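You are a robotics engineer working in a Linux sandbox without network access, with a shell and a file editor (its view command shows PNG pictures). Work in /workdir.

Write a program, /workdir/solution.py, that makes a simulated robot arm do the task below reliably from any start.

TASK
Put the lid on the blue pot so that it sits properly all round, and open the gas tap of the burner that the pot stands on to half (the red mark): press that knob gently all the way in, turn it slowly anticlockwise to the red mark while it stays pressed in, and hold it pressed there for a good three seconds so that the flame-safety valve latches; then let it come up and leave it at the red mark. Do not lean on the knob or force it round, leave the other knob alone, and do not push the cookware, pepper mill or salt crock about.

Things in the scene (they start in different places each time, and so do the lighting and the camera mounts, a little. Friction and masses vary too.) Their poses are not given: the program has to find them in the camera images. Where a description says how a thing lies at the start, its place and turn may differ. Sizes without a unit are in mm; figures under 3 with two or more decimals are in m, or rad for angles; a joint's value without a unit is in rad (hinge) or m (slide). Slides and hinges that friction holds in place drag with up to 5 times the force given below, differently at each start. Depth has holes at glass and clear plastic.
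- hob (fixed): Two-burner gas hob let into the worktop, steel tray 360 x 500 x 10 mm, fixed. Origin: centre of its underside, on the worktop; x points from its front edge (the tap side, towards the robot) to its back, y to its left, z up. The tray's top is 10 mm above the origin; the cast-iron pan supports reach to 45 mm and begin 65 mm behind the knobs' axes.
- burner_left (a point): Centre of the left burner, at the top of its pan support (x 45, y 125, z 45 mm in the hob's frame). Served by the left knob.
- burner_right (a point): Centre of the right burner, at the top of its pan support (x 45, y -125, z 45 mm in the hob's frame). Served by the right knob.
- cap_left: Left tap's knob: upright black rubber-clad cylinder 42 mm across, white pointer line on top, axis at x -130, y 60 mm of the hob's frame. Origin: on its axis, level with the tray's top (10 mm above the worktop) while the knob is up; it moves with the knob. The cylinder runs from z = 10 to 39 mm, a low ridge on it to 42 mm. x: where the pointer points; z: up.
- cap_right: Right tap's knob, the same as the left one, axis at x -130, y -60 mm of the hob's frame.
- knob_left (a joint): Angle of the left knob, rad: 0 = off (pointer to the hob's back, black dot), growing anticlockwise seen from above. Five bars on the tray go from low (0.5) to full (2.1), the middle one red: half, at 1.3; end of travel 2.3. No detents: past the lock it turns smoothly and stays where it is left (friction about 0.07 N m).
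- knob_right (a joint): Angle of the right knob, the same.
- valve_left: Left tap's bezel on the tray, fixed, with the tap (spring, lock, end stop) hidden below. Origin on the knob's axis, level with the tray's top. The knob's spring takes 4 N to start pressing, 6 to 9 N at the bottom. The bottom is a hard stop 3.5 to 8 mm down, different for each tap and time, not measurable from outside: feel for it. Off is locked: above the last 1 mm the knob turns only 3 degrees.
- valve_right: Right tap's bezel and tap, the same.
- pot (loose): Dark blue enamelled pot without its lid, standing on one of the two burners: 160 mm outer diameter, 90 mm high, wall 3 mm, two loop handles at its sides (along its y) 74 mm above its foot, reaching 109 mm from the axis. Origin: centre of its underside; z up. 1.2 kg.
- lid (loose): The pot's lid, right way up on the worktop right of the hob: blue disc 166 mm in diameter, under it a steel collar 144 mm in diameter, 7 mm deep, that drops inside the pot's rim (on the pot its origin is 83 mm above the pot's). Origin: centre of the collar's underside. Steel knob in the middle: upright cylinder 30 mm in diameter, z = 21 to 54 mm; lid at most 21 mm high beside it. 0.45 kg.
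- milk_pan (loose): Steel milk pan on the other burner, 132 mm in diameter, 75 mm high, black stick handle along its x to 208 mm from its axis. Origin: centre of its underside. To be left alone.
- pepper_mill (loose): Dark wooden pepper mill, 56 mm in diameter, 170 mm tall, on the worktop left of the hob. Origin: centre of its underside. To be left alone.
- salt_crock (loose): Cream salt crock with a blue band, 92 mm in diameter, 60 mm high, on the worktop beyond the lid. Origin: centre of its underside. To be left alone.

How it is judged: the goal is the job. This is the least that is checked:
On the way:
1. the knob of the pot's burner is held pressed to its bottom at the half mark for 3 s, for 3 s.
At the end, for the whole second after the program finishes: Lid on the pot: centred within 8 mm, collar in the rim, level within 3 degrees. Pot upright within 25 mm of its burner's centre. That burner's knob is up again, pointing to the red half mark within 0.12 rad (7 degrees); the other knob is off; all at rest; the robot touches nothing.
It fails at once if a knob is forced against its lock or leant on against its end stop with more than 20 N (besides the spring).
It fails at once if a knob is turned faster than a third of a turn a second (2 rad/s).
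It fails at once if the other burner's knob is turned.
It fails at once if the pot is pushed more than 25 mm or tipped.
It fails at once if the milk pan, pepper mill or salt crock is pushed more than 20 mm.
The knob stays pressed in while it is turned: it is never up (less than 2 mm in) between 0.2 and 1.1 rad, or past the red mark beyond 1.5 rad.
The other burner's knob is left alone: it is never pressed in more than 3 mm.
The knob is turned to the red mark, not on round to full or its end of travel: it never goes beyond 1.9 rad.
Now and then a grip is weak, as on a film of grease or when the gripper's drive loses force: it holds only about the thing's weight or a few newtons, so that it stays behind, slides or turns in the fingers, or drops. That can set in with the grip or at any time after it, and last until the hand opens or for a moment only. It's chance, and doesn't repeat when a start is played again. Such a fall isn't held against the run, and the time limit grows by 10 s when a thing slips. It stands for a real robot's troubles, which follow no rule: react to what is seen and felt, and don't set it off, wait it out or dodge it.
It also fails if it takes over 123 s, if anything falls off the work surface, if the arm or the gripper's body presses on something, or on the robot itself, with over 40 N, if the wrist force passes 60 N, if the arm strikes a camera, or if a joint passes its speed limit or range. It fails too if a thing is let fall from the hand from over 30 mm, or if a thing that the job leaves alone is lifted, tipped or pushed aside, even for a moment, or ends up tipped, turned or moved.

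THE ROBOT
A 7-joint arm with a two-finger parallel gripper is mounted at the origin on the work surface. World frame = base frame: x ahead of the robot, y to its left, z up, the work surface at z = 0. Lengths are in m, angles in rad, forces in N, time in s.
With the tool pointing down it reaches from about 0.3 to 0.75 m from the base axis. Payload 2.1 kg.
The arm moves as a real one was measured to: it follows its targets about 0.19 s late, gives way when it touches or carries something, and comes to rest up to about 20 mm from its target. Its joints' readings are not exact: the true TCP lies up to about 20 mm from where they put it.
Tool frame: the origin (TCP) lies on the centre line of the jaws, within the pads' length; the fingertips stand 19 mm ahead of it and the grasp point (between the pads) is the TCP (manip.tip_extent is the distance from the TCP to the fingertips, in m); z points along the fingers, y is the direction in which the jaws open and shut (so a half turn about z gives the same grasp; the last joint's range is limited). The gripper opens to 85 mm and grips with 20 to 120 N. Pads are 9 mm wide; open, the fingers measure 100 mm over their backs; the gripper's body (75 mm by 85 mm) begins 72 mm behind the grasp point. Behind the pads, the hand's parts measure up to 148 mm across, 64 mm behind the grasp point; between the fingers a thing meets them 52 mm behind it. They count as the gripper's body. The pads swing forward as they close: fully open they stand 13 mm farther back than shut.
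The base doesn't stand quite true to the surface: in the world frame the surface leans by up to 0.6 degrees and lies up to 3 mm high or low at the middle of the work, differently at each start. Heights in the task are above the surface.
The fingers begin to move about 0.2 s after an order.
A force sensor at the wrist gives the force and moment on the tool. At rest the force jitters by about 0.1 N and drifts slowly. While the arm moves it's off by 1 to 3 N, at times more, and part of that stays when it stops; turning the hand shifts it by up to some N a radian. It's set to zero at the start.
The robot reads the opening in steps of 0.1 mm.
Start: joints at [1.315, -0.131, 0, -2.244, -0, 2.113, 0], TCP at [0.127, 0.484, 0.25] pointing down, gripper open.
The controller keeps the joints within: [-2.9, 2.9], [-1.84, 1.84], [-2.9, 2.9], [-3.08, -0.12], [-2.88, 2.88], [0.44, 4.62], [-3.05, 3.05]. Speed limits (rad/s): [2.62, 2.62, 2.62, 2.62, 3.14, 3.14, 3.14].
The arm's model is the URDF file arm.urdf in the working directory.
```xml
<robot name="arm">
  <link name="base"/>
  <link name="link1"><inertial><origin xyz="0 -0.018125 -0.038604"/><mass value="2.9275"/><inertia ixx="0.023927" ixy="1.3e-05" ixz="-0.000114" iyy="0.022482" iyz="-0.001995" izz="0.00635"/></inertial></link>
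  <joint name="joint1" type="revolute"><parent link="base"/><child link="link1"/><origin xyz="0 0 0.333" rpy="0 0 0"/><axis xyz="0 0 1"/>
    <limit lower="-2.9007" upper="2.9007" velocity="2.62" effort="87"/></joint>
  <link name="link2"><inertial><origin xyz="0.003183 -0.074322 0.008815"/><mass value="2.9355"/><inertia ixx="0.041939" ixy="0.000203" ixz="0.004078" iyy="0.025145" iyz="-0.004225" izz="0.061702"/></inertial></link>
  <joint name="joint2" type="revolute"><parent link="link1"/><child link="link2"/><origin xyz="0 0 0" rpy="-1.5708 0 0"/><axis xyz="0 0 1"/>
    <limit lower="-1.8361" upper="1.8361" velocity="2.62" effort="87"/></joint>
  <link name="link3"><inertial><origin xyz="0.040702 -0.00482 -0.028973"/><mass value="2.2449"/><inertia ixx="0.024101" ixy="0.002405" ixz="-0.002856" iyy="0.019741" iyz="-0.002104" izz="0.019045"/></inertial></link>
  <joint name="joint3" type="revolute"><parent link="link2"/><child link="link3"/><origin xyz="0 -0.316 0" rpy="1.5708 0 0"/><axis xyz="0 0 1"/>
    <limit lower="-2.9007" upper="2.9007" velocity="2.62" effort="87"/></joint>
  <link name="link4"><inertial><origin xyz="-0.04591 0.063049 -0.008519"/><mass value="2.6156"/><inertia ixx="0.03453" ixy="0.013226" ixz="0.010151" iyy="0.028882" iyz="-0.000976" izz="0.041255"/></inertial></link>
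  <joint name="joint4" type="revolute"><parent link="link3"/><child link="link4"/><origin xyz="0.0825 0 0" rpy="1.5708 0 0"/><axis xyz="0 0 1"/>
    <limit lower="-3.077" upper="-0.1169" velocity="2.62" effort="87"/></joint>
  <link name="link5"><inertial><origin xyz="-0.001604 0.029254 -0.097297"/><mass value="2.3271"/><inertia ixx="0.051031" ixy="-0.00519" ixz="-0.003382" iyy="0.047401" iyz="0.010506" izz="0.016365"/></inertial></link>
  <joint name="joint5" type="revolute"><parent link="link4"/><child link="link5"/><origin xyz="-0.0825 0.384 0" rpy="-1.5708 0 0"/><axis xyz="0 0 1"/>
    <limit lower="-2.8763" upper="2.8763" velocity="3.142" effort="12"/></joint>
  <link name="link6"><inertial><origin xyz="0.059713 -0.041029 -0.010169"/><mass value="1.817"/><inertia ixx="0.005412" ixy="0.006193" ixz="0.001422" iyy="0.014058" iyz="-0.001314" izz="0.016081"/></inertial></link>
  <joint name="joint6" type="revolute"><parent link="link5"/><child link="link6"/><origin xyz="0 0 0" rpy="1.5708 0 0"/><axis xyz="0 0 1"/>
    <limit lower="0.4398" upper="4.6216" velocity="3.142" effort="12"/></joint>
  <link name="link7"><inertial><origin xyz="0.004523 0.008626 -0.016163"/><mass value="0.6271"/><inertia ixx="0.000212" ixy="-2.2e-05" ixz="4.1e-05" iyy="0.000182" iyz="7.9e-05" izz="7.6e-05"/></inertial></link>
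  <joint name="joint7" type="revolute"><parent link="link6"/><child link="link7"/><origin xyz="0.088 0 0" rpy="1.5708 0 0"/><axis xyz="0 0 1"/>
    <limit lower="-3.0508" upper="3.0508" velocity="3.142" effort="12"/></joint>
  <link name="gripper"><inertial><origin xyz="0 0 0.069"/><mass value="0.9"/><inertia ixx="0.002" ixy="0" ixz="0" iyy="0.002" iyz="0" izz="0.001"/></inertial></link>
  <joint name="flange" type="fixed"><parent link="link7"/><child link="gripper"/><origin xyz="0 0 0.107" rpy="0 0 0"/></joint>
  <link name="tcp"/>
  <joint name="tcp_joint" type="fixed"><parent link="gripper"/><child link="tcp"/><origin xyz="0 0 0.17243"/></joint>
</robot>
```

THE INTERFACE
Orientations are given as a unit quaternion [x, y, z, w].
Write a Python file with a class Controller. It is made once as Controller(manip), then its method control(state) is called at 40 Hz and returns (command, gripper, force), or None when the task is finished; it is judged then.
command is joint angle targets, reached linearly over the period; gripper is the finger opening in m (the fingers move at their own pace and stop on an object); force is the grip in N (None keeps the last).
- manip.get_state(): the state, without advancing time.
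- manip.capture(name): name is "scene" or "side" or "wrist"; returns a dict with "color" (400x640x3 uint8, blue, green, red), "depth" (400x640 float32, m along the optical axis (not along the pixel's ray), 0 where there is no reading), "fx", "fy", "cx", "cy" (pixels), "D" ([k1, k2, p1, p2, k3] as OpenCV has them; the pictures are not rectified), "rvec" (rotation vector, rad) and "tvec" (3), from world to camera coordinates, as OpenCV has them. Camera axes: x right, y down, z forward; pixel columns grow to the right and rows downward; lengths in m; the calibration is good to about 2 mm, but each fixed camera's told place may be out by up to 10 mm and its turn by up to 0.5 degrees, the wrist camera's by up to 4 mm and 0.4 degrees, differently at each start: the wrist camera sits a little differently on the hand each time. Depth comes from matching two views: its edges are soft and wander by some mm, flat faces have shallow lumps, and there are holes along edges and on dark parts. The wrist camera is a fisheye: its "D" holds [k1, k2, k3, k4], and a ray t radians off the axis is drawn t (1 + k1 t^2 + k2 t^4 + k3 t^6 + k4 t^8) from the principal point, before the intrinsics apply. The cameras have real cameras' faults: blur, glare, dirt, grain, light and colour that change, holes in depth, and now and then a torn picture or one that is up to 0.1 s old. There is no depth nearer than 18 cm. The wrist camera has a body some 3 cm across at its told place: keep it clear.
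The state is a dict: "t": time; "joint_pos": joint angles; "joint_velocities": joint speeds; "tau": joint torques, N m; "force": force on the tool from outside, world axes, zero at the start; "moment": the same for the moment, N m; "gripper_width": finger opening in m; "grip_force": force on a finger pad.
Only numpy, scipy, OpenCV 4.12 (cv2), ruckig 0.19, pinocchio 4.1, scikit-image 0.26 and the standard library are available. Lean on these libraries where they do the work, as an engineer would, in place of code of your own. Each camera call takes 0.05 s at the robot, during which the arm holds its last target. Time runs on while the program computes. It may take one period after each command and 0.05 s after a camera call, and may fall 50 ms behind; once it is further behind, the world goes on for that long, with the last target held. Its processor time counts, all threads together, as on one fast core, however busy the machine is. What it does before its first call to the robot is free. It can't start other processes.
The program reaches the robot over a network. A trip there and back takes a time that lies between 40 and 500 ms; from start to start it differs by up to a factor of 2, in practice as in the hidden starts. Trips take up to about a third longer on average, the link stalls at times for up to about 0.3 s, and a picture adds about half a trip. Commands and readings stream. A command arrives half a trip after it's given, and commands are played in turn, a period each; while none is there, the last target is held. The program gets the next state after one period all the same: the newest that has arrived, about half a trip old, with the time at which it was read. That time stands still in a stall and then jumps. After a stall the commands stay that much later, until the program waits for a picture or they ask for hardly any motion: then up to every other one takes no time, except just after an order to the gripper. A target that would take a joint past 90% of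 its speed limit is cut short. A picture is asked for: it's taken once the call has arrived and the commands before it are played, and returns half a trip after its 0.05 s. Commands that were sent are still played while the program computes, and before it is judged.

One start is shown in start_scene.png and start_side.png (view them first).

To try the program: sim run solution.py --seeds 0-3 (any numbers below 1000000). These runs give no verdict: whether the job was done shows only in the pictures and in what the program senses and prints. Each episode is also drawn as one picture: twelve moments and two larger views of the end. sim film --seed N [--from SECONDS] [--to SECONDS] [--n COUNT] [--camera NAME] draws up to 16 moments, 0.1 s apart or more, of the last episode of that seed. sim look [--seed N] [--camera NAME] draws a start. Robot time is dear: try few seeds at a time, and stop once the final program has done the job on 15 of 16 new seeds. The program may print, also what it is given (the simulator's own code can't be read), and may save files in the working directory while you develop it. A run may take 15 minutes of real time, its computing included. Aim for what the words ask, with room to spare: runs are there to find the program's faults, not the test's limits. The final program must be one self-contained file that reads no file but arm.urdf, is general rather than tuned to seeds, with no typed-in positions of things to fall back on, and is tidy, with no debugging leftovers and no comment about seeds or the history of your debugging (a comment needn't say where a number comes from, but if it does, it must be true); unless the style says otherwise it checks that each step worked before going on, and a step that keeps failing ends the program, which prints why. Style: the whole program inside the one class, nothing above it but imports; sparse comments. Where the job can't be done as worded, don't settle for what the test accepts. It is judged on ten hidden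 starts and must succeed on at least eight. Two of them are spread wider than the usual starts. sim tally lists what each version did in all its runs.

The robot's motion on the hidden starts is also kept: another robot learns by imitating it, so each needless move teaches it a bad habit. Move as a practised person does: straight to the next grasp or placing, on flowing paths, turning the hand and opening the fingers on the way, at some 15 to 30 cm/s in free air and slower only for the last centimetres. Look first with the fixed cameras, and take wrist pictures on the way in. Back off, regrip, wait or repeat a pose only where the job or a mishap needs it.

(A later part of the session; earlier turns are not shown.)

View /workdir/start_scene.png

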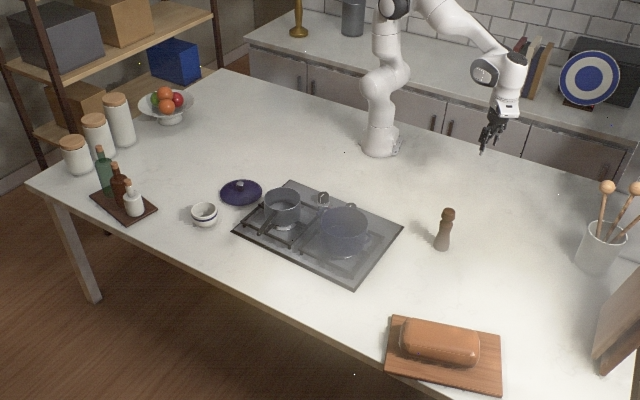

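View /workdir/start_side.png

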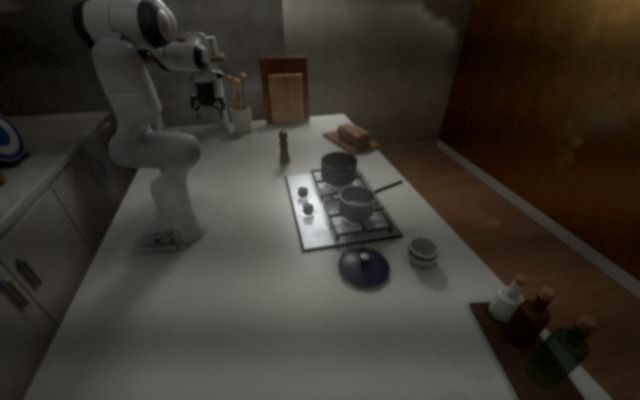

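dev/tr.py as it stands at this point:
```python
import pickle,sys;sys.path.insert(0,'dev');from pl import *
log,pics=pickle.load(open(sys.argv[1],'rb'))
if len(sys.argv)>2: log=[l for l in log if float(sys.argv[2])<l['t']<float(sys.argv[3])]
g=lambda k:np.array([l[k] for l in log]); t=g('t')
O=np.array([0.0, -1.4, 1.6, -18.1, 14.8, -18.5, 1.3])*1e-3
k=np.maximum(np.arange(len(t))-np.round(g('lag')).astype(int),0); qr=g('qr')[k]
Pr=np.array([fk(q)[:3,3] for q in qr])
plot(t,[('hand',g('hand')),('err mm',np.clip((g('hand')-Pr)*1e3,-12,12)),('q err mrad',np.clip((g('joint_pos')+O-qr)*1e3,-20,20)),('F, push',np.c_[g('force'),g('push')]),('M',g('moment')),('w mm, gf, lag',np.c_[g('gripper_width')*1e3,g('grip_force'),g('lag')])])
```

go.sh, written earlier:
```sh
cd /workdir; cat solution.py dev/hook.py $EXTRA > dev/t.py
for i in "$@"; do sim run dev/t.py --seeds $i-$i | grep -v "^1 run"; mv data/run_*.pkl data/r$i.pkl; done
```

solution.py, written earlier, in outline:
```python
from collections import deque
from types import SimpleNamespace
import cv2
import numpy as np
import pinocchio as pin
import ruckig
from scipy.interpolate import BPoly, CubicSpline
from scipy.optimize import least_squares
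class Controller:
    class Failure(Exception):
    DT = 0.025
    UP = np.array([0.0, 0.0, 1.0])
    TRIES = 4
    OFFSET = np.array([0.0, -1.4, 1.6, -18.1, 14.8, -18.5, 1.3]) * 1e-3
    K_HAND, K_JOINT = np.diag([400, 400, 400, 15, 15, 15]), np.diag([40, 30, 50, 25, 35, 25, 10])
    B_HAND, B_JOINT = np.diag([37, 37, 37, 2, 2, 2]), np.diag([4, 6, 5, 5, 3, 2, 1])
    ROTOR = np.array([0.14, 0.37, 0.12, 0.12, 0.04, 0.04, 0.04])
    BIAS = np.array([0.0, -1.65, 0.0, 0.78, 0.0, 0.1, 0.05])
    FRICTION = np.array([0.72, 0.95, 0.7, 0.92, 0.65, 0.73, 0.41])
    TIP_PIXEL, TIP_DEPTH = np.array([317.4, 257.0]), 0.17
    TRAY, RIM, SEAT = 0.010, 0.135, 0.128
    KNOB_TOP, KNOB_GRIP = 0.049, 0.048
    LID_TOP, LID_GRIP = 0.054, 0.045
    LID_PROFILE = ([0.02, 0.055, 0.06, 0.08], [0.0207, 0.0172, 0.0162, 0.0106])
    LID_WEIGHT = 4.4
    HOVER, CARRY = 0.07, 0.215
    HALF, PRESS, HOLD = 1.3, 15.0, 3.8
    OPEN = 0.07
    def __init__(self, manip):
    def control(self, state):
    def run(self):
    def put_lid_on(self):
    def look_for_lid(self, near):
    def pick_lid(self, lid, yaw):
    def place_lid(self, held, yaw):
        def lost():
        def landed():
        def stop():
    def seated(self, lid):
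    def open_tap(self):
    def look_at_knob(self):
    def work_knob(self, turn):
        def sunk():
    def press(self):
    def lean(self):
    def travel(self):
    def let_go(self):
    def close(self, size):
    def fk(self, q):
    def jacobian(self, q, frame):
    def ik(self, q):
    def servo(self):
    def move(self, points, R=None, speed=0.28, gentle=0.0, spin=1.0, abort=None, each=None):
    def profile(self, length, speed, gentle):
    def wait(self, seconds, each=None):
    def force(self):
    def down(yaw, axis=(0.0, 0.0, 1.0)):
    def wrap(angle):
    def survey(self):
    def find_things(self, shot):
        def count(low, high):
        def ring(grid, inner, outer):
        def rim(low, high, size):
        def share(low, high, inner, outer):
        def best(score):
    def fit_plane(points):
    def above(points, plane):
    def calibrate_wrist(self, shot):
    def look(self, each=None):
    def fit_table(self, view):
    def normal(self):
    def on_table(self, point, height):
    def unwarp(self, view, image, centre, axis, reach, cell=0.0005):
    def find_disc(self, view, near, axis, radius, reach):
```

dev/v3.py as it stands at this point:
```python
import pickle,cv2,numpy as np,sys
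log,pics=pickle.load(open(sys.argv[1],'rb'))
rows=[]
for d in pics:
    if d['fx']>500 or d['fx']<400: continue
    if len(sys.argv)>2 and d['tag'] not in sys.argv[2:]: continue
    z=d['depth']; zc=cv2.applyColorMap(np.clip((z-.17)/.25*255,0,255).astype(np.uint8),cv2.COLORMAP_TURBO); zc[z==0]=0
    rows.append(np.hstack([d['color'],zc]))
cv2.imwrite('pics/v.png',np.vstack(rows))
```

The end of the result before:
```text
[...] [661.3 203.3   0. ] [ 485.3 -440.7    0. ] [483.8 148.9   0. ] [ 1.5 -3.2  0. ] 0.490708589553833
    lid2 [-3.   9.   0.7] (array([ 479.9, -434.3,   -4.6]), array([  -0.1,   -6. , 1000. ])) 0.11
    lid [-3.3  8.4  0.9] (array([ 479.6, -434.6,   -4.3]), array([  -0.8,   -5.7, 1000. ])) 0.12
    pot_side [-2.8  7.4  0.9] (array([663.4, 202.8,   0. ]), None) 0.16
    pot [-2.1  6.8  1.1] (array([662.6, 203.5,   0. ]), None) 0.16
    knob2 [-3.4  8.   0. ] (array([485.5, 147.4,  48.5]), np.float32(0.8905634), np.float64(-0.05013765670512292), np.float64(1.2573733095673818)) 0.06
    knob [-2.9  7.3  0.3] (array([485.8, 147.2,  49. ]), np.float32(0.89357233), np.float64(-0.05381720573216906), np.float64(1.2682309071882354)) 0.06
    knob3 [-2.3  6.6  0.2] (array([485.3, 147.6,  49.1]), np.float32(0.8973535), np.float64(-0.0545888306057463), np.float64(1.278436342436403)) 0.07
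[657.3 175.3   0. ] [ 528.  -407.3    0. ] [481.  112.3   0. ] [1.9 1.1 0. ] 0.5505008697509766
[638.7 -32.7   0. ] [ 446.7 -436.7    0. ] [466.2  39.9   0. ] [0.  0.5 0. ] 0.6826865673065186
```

```bash
cd /workdir; bash dev/go.sh 0; python dev/tr.py data/r0.pkl
```

View /workdir/pics/p.png

```text
seed 0: ran (34.05 s, 0.98 s of it while the program computed)
  peaks (forces smoothed over 0.04 s; joint_speed as a share of its limit): {'wrist_N': 15.16, 'joint_speed': 0.37}
  printed:
      0.0 survey pot [637.3 -83.3   0. ] lid [ 460.  -392.7    0. ] knob [469.8  -0.7   0. ] yaw -0.10 mount [1.7 2.5 0. ]
      6.7 lid [ 464.1 -397.3    1.5] [-0.3  2.4] table [-4.5  0.1  3.6]
      8.7 held [-0.3  0.  46.1] w 0.0273 gf 62
     11.6 pot [638.9 -87.5   0. ] table [-4.2 -0.4  4.7] F -5.1
     13.8 placed True [-0.  -1.3  0.8] F -1.7
     15.8 lid [639.5 -89.2 131. ] [0.1 3. ] table [-4.5 -0.7  5.7]
     15.8 seated True [ 0.6 -1.7  0.2] tilt 0.29
     18.1 pointer -0.109 to go None top [468.3  -7.2  51.9]
     18.1 mark-exp -0.027
     20.2 grip err [ 0.3 -0.1  1.2] w 0.0376 gf 80
     21.9 press True travel 7.3 F 13.9
     25.7 pointer 1.16 to go 0.004 top [468.3  -7.2  44.6]
     29.5 let go travel 7.4 F 15.0
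     32.5 pointer 1.154 to go 0.01 top [468.5  -7.3  51.9]
    Done: the lid is on and the tap is at the red mark.
seed 0 drawn, picture: /workdir/pics/film_13_0.png
```

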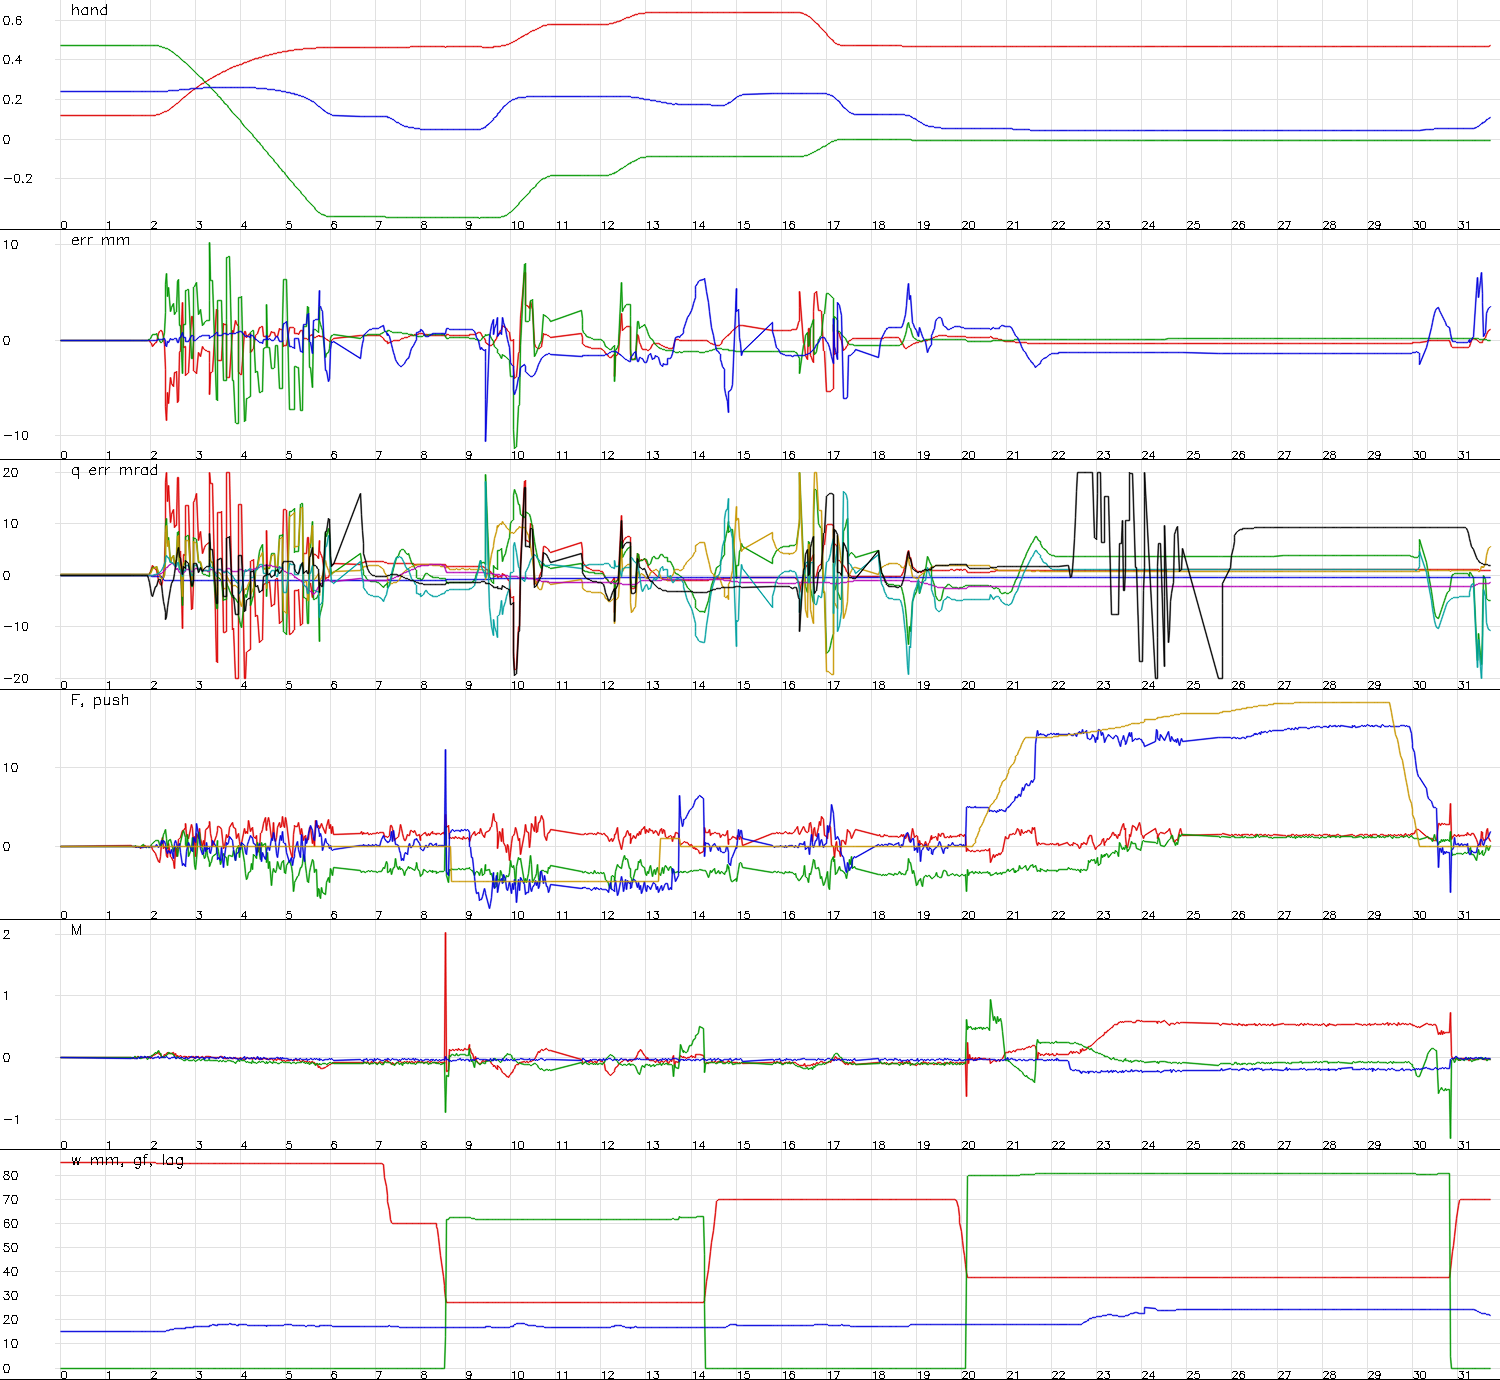

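View /workdir/pics/film_13_0.png

```bash
cd /workdir; cat > dev/v4.py <<'E'
import pickle,cv2,numpy as np,sys
log,pics=pickle.load(open(sys.argv[1],'rb'))
ims=[]
for d in pics[3:]:
    c=d['color'].copy(); cv2.putText(c,'%.1f'%d['st']['t'],(5,20),0,.7,(0,255,0)); ims.append(c)
while len(ims)%3: ims.append(ims[0]*0)
cv2.imwrite('pics/v.png',cv2.resize(np.vstack([np.hstack(ims[i:i+3]) for i in range(0,len(ims),3)]),None,fx=.8,fy=.8,interpolation=cv2.INTER_AREA))
E
python dev/v4.py data/r0.pkl
```

View /workdir/pics/v.png

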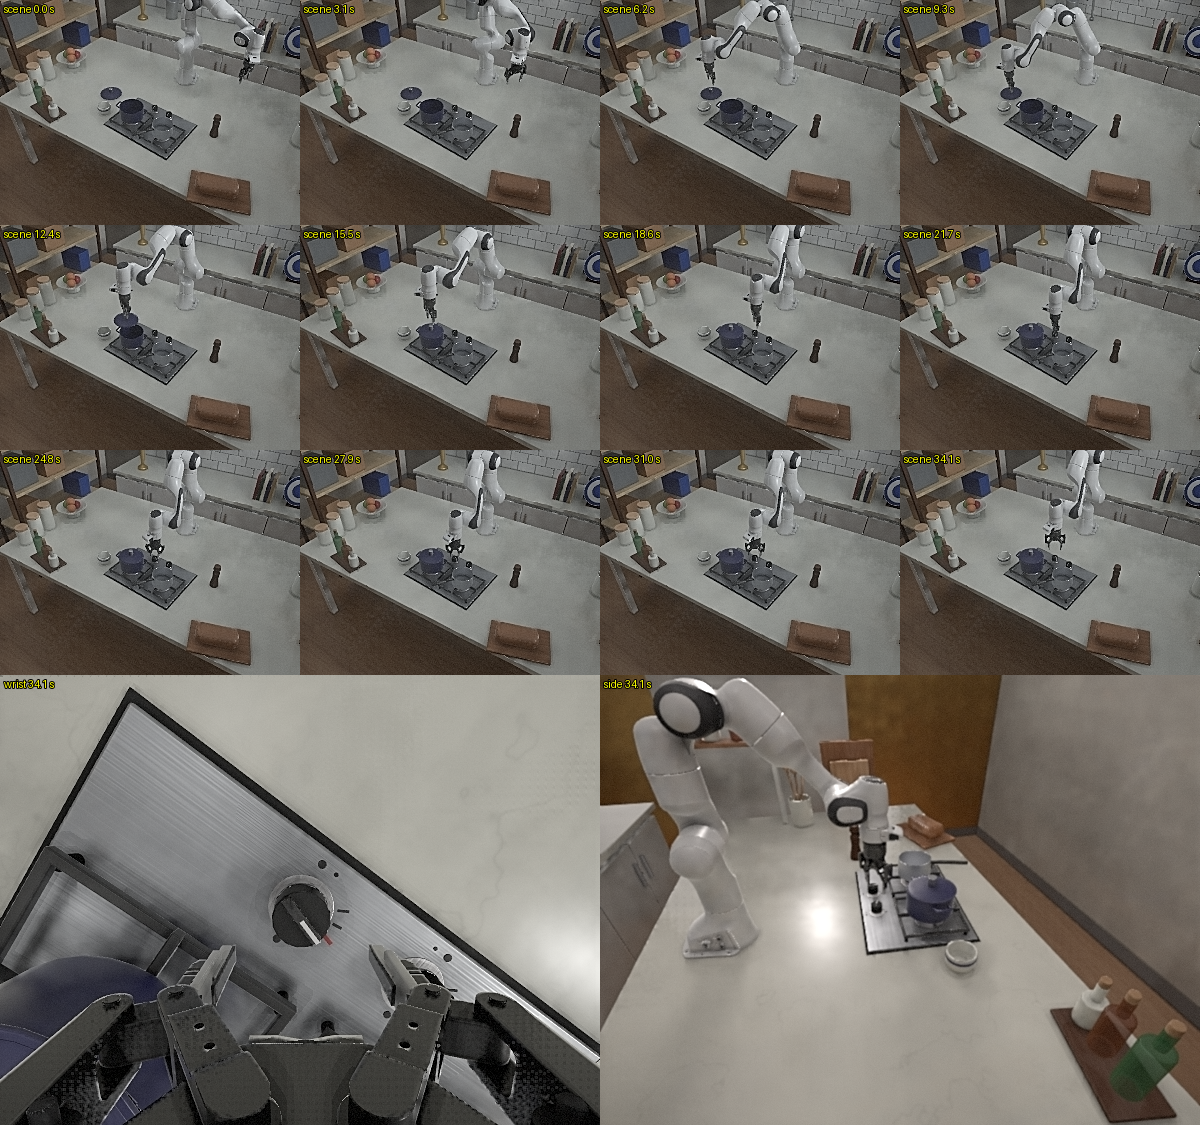

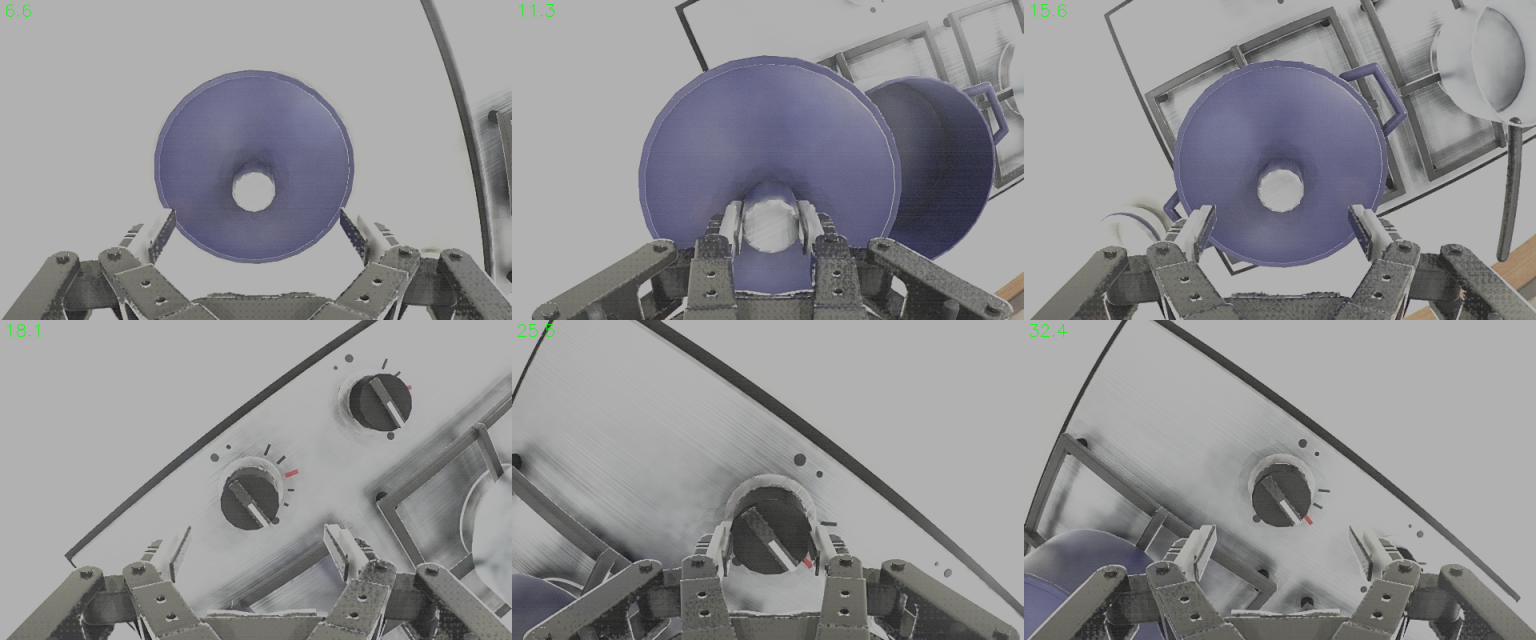

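```bash
cd /workdir; cat > dev/off.py <<'E'
import pickle,numpy as np,sys,cv2
sys.path.insert(0,'.')
from solution import Controller as C
np.set_printoptions(precision=1,suppress=True)
class M: 
    def capture(s,n): return s.d[n]
    def get_state(s): return s.st
def load(fn):
    log,pics=pickle.load(open(fn,'rb')); m=M(); m.d={d['name']:d for d in pics[:3]}; c=C(m); c.survey(); V=[]
    for d in pics[3:]:
        if d['name']!='wrist': continue
        m.d={'wrist':d};m.st=d['st'];c.touching=d['touching']; g=c.look()
        try:
            while 1: next(g)
        except StopIteration as e: v=e.value
        v.table=c.table.copy(); v.p=d['p']; v.t=d['st']['t']; v.touching=d['touching']; V.append(v)
    return c,V,log
E
bash dev/go.sh 1 2 3 5 6
cat > dev/k2.py <<'E'
import sys;sys.path.insert(0,'dev');from off import *
for i in sys.argv[1:]:
    c,V,log=load(f'data/r{i}.pkl')
    for v in V:
        if np.linalg.norm((v.p-c.knob)[:2])>.04 or v.touching: continue
        c.table=v.table
        top,mt=c.find_disc(v,c.on_table(c.knob,.049),c.normal(),.021,.045); p=c.find_pointer(v,top); mk=c.find_mark(v,top,c.hob_yaw+1.3)
        # front edge from the 10 mm step
        h=c.above(v.points,c.table); m=(abs(h-.005)<.002); Q=v.points[m][:,:2]-top[:2]; y=c.hob_yaw
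        Q=Q[(abs(Q@[np.cos(y),np.sin(y)]+.05)<.015)&(abs(Q[:,1])<.15)]; l=cv2.fitLine(Q.astype(np.float32),cv2.DIST_HUBER,.001,1e-4,1e-4).ravel(); yaw=np.arctan(-l[0]/l[1])
        print(i,'yaw %.3f survey %.3f pointer-yaw %.3f mark-yaw %.3f match %.2f'%(yaw,c.hob_yaw,p-yaw,mk-yaw,mt))
E
python dev/k2.py 0 1 2 3 5 6
```

```text
seed 1: ran (33.5 s, 1.03 s of it while the program computed)
  peaks (forces smoothed over 0.04 s; joint_speed as a share of its limit): {'wrist_N': 14.86, 'joint_speed': 0.38}
  printed:
      0.0 survey pot [662.7 -28.7   0. ] lid [ 488. -482.    0.] knob [482.5  20.4   0. ] yaw 0.09 mount [-1.5  1.9  0. ]
      6.8 lid [ 483.5 -480.4    2.3] [5.9 5.2] table [-9.9 -3.2  5.5]
      8.8 held [ 0.1  0.  45.7] w 0.0273 gf 62
     11.8 pot [656.7 -30.5   0. ] table [-9.6 -3.5  6.2] F -3.7
     14.0 placed True [-0.5 -1.6 -0. ] F -1.2
     16.0 lid [656.7 -32.6 128.1] [5.4 6.1] table [-9.8 -3.8  6.6]
     16.0 seated True [ 0.  -2.1 -0.3] tilt 0.28
     18.2 pointer 0.076 to go None top [473.5  22.8  50.1]
     18.2 mark-exp -0.020
     20.2 grip err [0.7 0.1 1.3] w 0.0374 gf 80
     21.7 press True travel 5.5 F 13.2
     25.3 pointer 1.355 to go 0.001 top [473.4  22.7  44.6]
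     29.1 let go travel 5.5 F 14.9
     32.0 pointer 1.35 to go 0.006 top [474.1  22.7  50.1]
    Done: the lid is on and the tap is at the red mark.
seed 1 drawn, picture: /workdir/pics/film_14_1.png
seed 2: ran (36.1 s, 0.71 s of it while the program computed)
  peaks (forces smoothed over 0.04 s; joint_speed as a share of its limit): {'wrist_N': 15.65, 'joint_speed': 0.34}
  printed:
      0.0 survey pot [624.  -75.3   0. ] lid [ 564.  -340.7    0. ] knob [456.1   6.4   0. ] yaw -0.10 mount [1.5 3.3 0. ]
      7.6 lid [ 554.  -348.2   -3.3] [-3.3 -7.5] table [-0.3  8.9 -0. ]
      9.9 held [-0.1  0.  46.1] w 0.0274 gf 63
     12.5 pot [620.3 -86.2   0. ] table [ 0.1  9.  -0.7] F -4.7
     14.8 placed True [-0.6 -0.7 -0.4] F -1.4
     17.1 lid [620.6 -86.9 126.2] [-5.8 -7.5] table [-0.3  8.8 -0.8]
     17.1 seated True [ 0.3 -0.7 -0.1] tilt 0.36
     19.8 pointer -0.084 to go None top [450.1  -6.3  46.9]
     19.8 mark-exp -0.043
     22.0 grip err [ 0.2 -0.7  1.8] w 0.0377 gf 80
     23.6 press True travel 5.3 F 13.0
     27.4 pointer 1.161 to go 0.011 top [450.1  -6.2  41.6]
     31.2 let go travel 5.4 F 15.3
     34.3 pointer 1.156 to go 0.017 top [449.8  -6.8  46.9]
    Done: the lid is on and the tap is at the red mark.
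seed 2 drawn, picture: /workdir/pics/film_15_2.png
seed 3: ran (35.07 s, 1.0 s of it while the program computed)
  peaks (forces smoothed over 0.04 s; joint_speed as a share of its limit): {'wrist_N': 15.42, 'joint_speed': 0.38}
  printed:
      0.0 survey pot [632.  -87.3   0. ] lid [ 442.7 -468.7    0. ] knob [455.  -26.9   0. ] yaw 0.03 mount [0.9 1.  0. ]
      7.5 lid [ 432.8 -468.1   -2.5] [-10.5   3.1] table [ 7.3 -0.8 -6.1]
      9.6 held [-0.1  0.  45.9] w 0.0272 gf 62
     12.6 pot [624.4 -90.    0. ] table [ 7.8 -1.2 -5.5] F -5.4
     14.8 placed True [-0.1 -1.1  0.4] F -2.4
     17.1 lid [624.4 -91.4 128.1] [-13.    3.1] table [ 7.6 -1.7 -5. ]
     17.1 seated True [-0.1 -1.4  0.1] tilt 0.32
     19.6 pointer 0.012 to go None top [445.5 -24.1  47. ]
     19.6 mark-exp -0.033
     21.7 grip err [ 0.4 -0.1  1.5] w 0.0373 gf 80
     23.2 press True travel 5.2 F 12.8
     26.8 pointer 1.269 to go 0.01 top [445.5 -24.1  41.8]
     30.6 let go travel 5.2 F 14.5
     33.4 pointer 1.276 to go 0.002 top [446.  -25.   46.9]
    Done: the lid is on and the tap is at the red mark.
seed 3 drawn, picture: /workdir/pics/film_16_3.png
seed 5: ran (43.53 s, 1.31 s of it while the program computed)
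  peaks (forces smoothed over 0.04 s; joint_speed as a share of its limit): {'wrist_N': 14.81, 'joint_speed': 0.43}
  printed:
      0.0 survey pot [661.3 203.3   0. ] lid [ 484. -438.    0.] knob [483.8 148.9   0. ] yaw -0.04 mount [ 1.9 -2.9  0. ]
      7.3 lid [ 479.5 -435.3   -4.3] [-1.2 -8.5] table [-2.9  8.5  0.8]
      9.3 held [-0.2  0.  46. ] w 0.0273 gf 63
     13.2 pot [663.3 202.3   0. ] table [-2.6  7.6  1. ] F -5.2
     15.3 placed True [ 0.  -1.2  5.5] F -2.4
     17.4 lid [666.  200.2 132.9] [-45.4  16.1] table [-2.4  7.1  1.3]
     17.4 seated False [ 2.7 -2.1  3.8] tilt 3.04
    The lid is not on the pot; taking it again.
     19.4 held [ 0.9  0.  46.1] w 0.0273 gf 62
     21.3 pot [663.3 202.4   0. ] table [-2.4  7.7  0.9] F -5.2
     23.6 placed True [ 0.5 -1.7  0.3] F -2.5
     25.6 lid [663.3 200.6 129. ] [-2.9 -7. ] table [-2.1  7.   1.2]
     25.6 seated True [ 0.  -1.8 -0.2] tilt 0.29
     27.9 pointer -0.057 to go None top [485.2 147.3  49. ]
     27.9 mark-exp -0.032
     30.0 grip err [0.2 0.1 1. ] w 0.0377 gf 80
     31.6 press True travel 7.0 F 13.6
     35.3 pointer 1.196 to go 0.016 top [485.2 147.4  42. ]
     39.1 let go travel 7.1 F 14.8
     41.9 pointer 1.192 to go 0.019 top [485.5 147.3  49. ]
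    Done: the lid is on and the tap is at the red mark.
seed 5 drawn, picture: /workdir/pics/film_17_5.png
seed 6: ran (35.08 s, 1.07 s of it while the program computed)
  peaks (forces smoothed over 0.04 s; joint_speed as a share of its limit): {'wrist_N': 19.18, 'joint_speed': 0.41}
  printed:
      0.0 survey pot [660.  175.3   0. ] lid [ 528.  -408.7    0. ] knob [483.  114.2   0. ] yaw -0.03 mount [1.6 2.  0. ]
      6.8 lid [ 514.6 -410.     6. ] [4.2 2.4] table [-8.  -1.5  9.5]
      8.8 held [-0.2  0.  46. ] w 0.0270 gf 62
     12.2 pot [652.1 168.9   0. ] table [-7.6 -2.2 10.9] F -4.9
     14.4 placed True [ 0.3 -1.7  0.1] F -2.1
     16.4 lid [653.  167.4 133.7] [3.  3.8] table [-7.8 -2.7 11.7]
     16.4 seated True [ 0.8 -1.6 -0.4] tilt 0.28
     18.8 pointer -0.0 to go None top [470.2 109.8  55.4]
     18.8 mark-exp -0.059
     20.8 grip err [ 0.1 -0.3  0.9] w 0.0371 gf 80
     22.3 press True travel 4.9 F 13.2
     25.9 pointer 1.201 to go 0.04 top [470.1 109.7  50.5]
     26.7 pointer 1.232 to go 0.009 top [470.1 109.7  50.5]
     30.6 let go travel 4.9 F 15.0
     33.5 pointer 1.224 to go 0.017 top [469.9 107.8  55.3]
    Done: the lid is on and the tap is at the red mark.
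seed 6 drawn, picture: /workdir/pics/film_18_6.png
0 yaw -0.101 survey -0.101 pointer-yaw -0.008 mark-yaw 1.265 match 0.96
0 yaw -0.102 survey -0.101 pointer-yaw 1.256 mark-yaw 1.280 match 0.96
1 yaw 0.087 survey 0.091 pointer-yaw -0.010 mark-yaw 1.270 match 0.90
1 yaw 0.084 survey 0.091 pointer-yaw 1.270 mark-yaw 1.282 match 0.92
2 yaw -0.091 survey -0.096 pointer-yaw 0.006 mark-yaw 1.263 match 0.94
2 yaw -0.091 survey -0.096 pointer-yaw 1.259 mark-yaw 1.275 match 0.94
3 yaw 0.010 survey 0.032 pointer-yaw 0.002 mark-yaw 1.268 match 0.93
3 yaw 0.009 survey 0.032 pointer-yaw 1.265 mark-yaw 1.279 match 0.94
5 yaw -0.051 survey -0.044 pointer-yaw -0.005 mark-yaw 1.263 match 0.92
5 yaw -0.052 survey -0.044 pointer-yaw 1.249 mark-yaw 1.281 match 0.93
6 yaw -0.030 survey -0.032 pointer-yaw 0.030 mark-yaw 1.271 match 0.96
6 yaw -0.033 survey -0.032 pointer-yaw 1.257 mark-yaw 1.286 match 0.94
```

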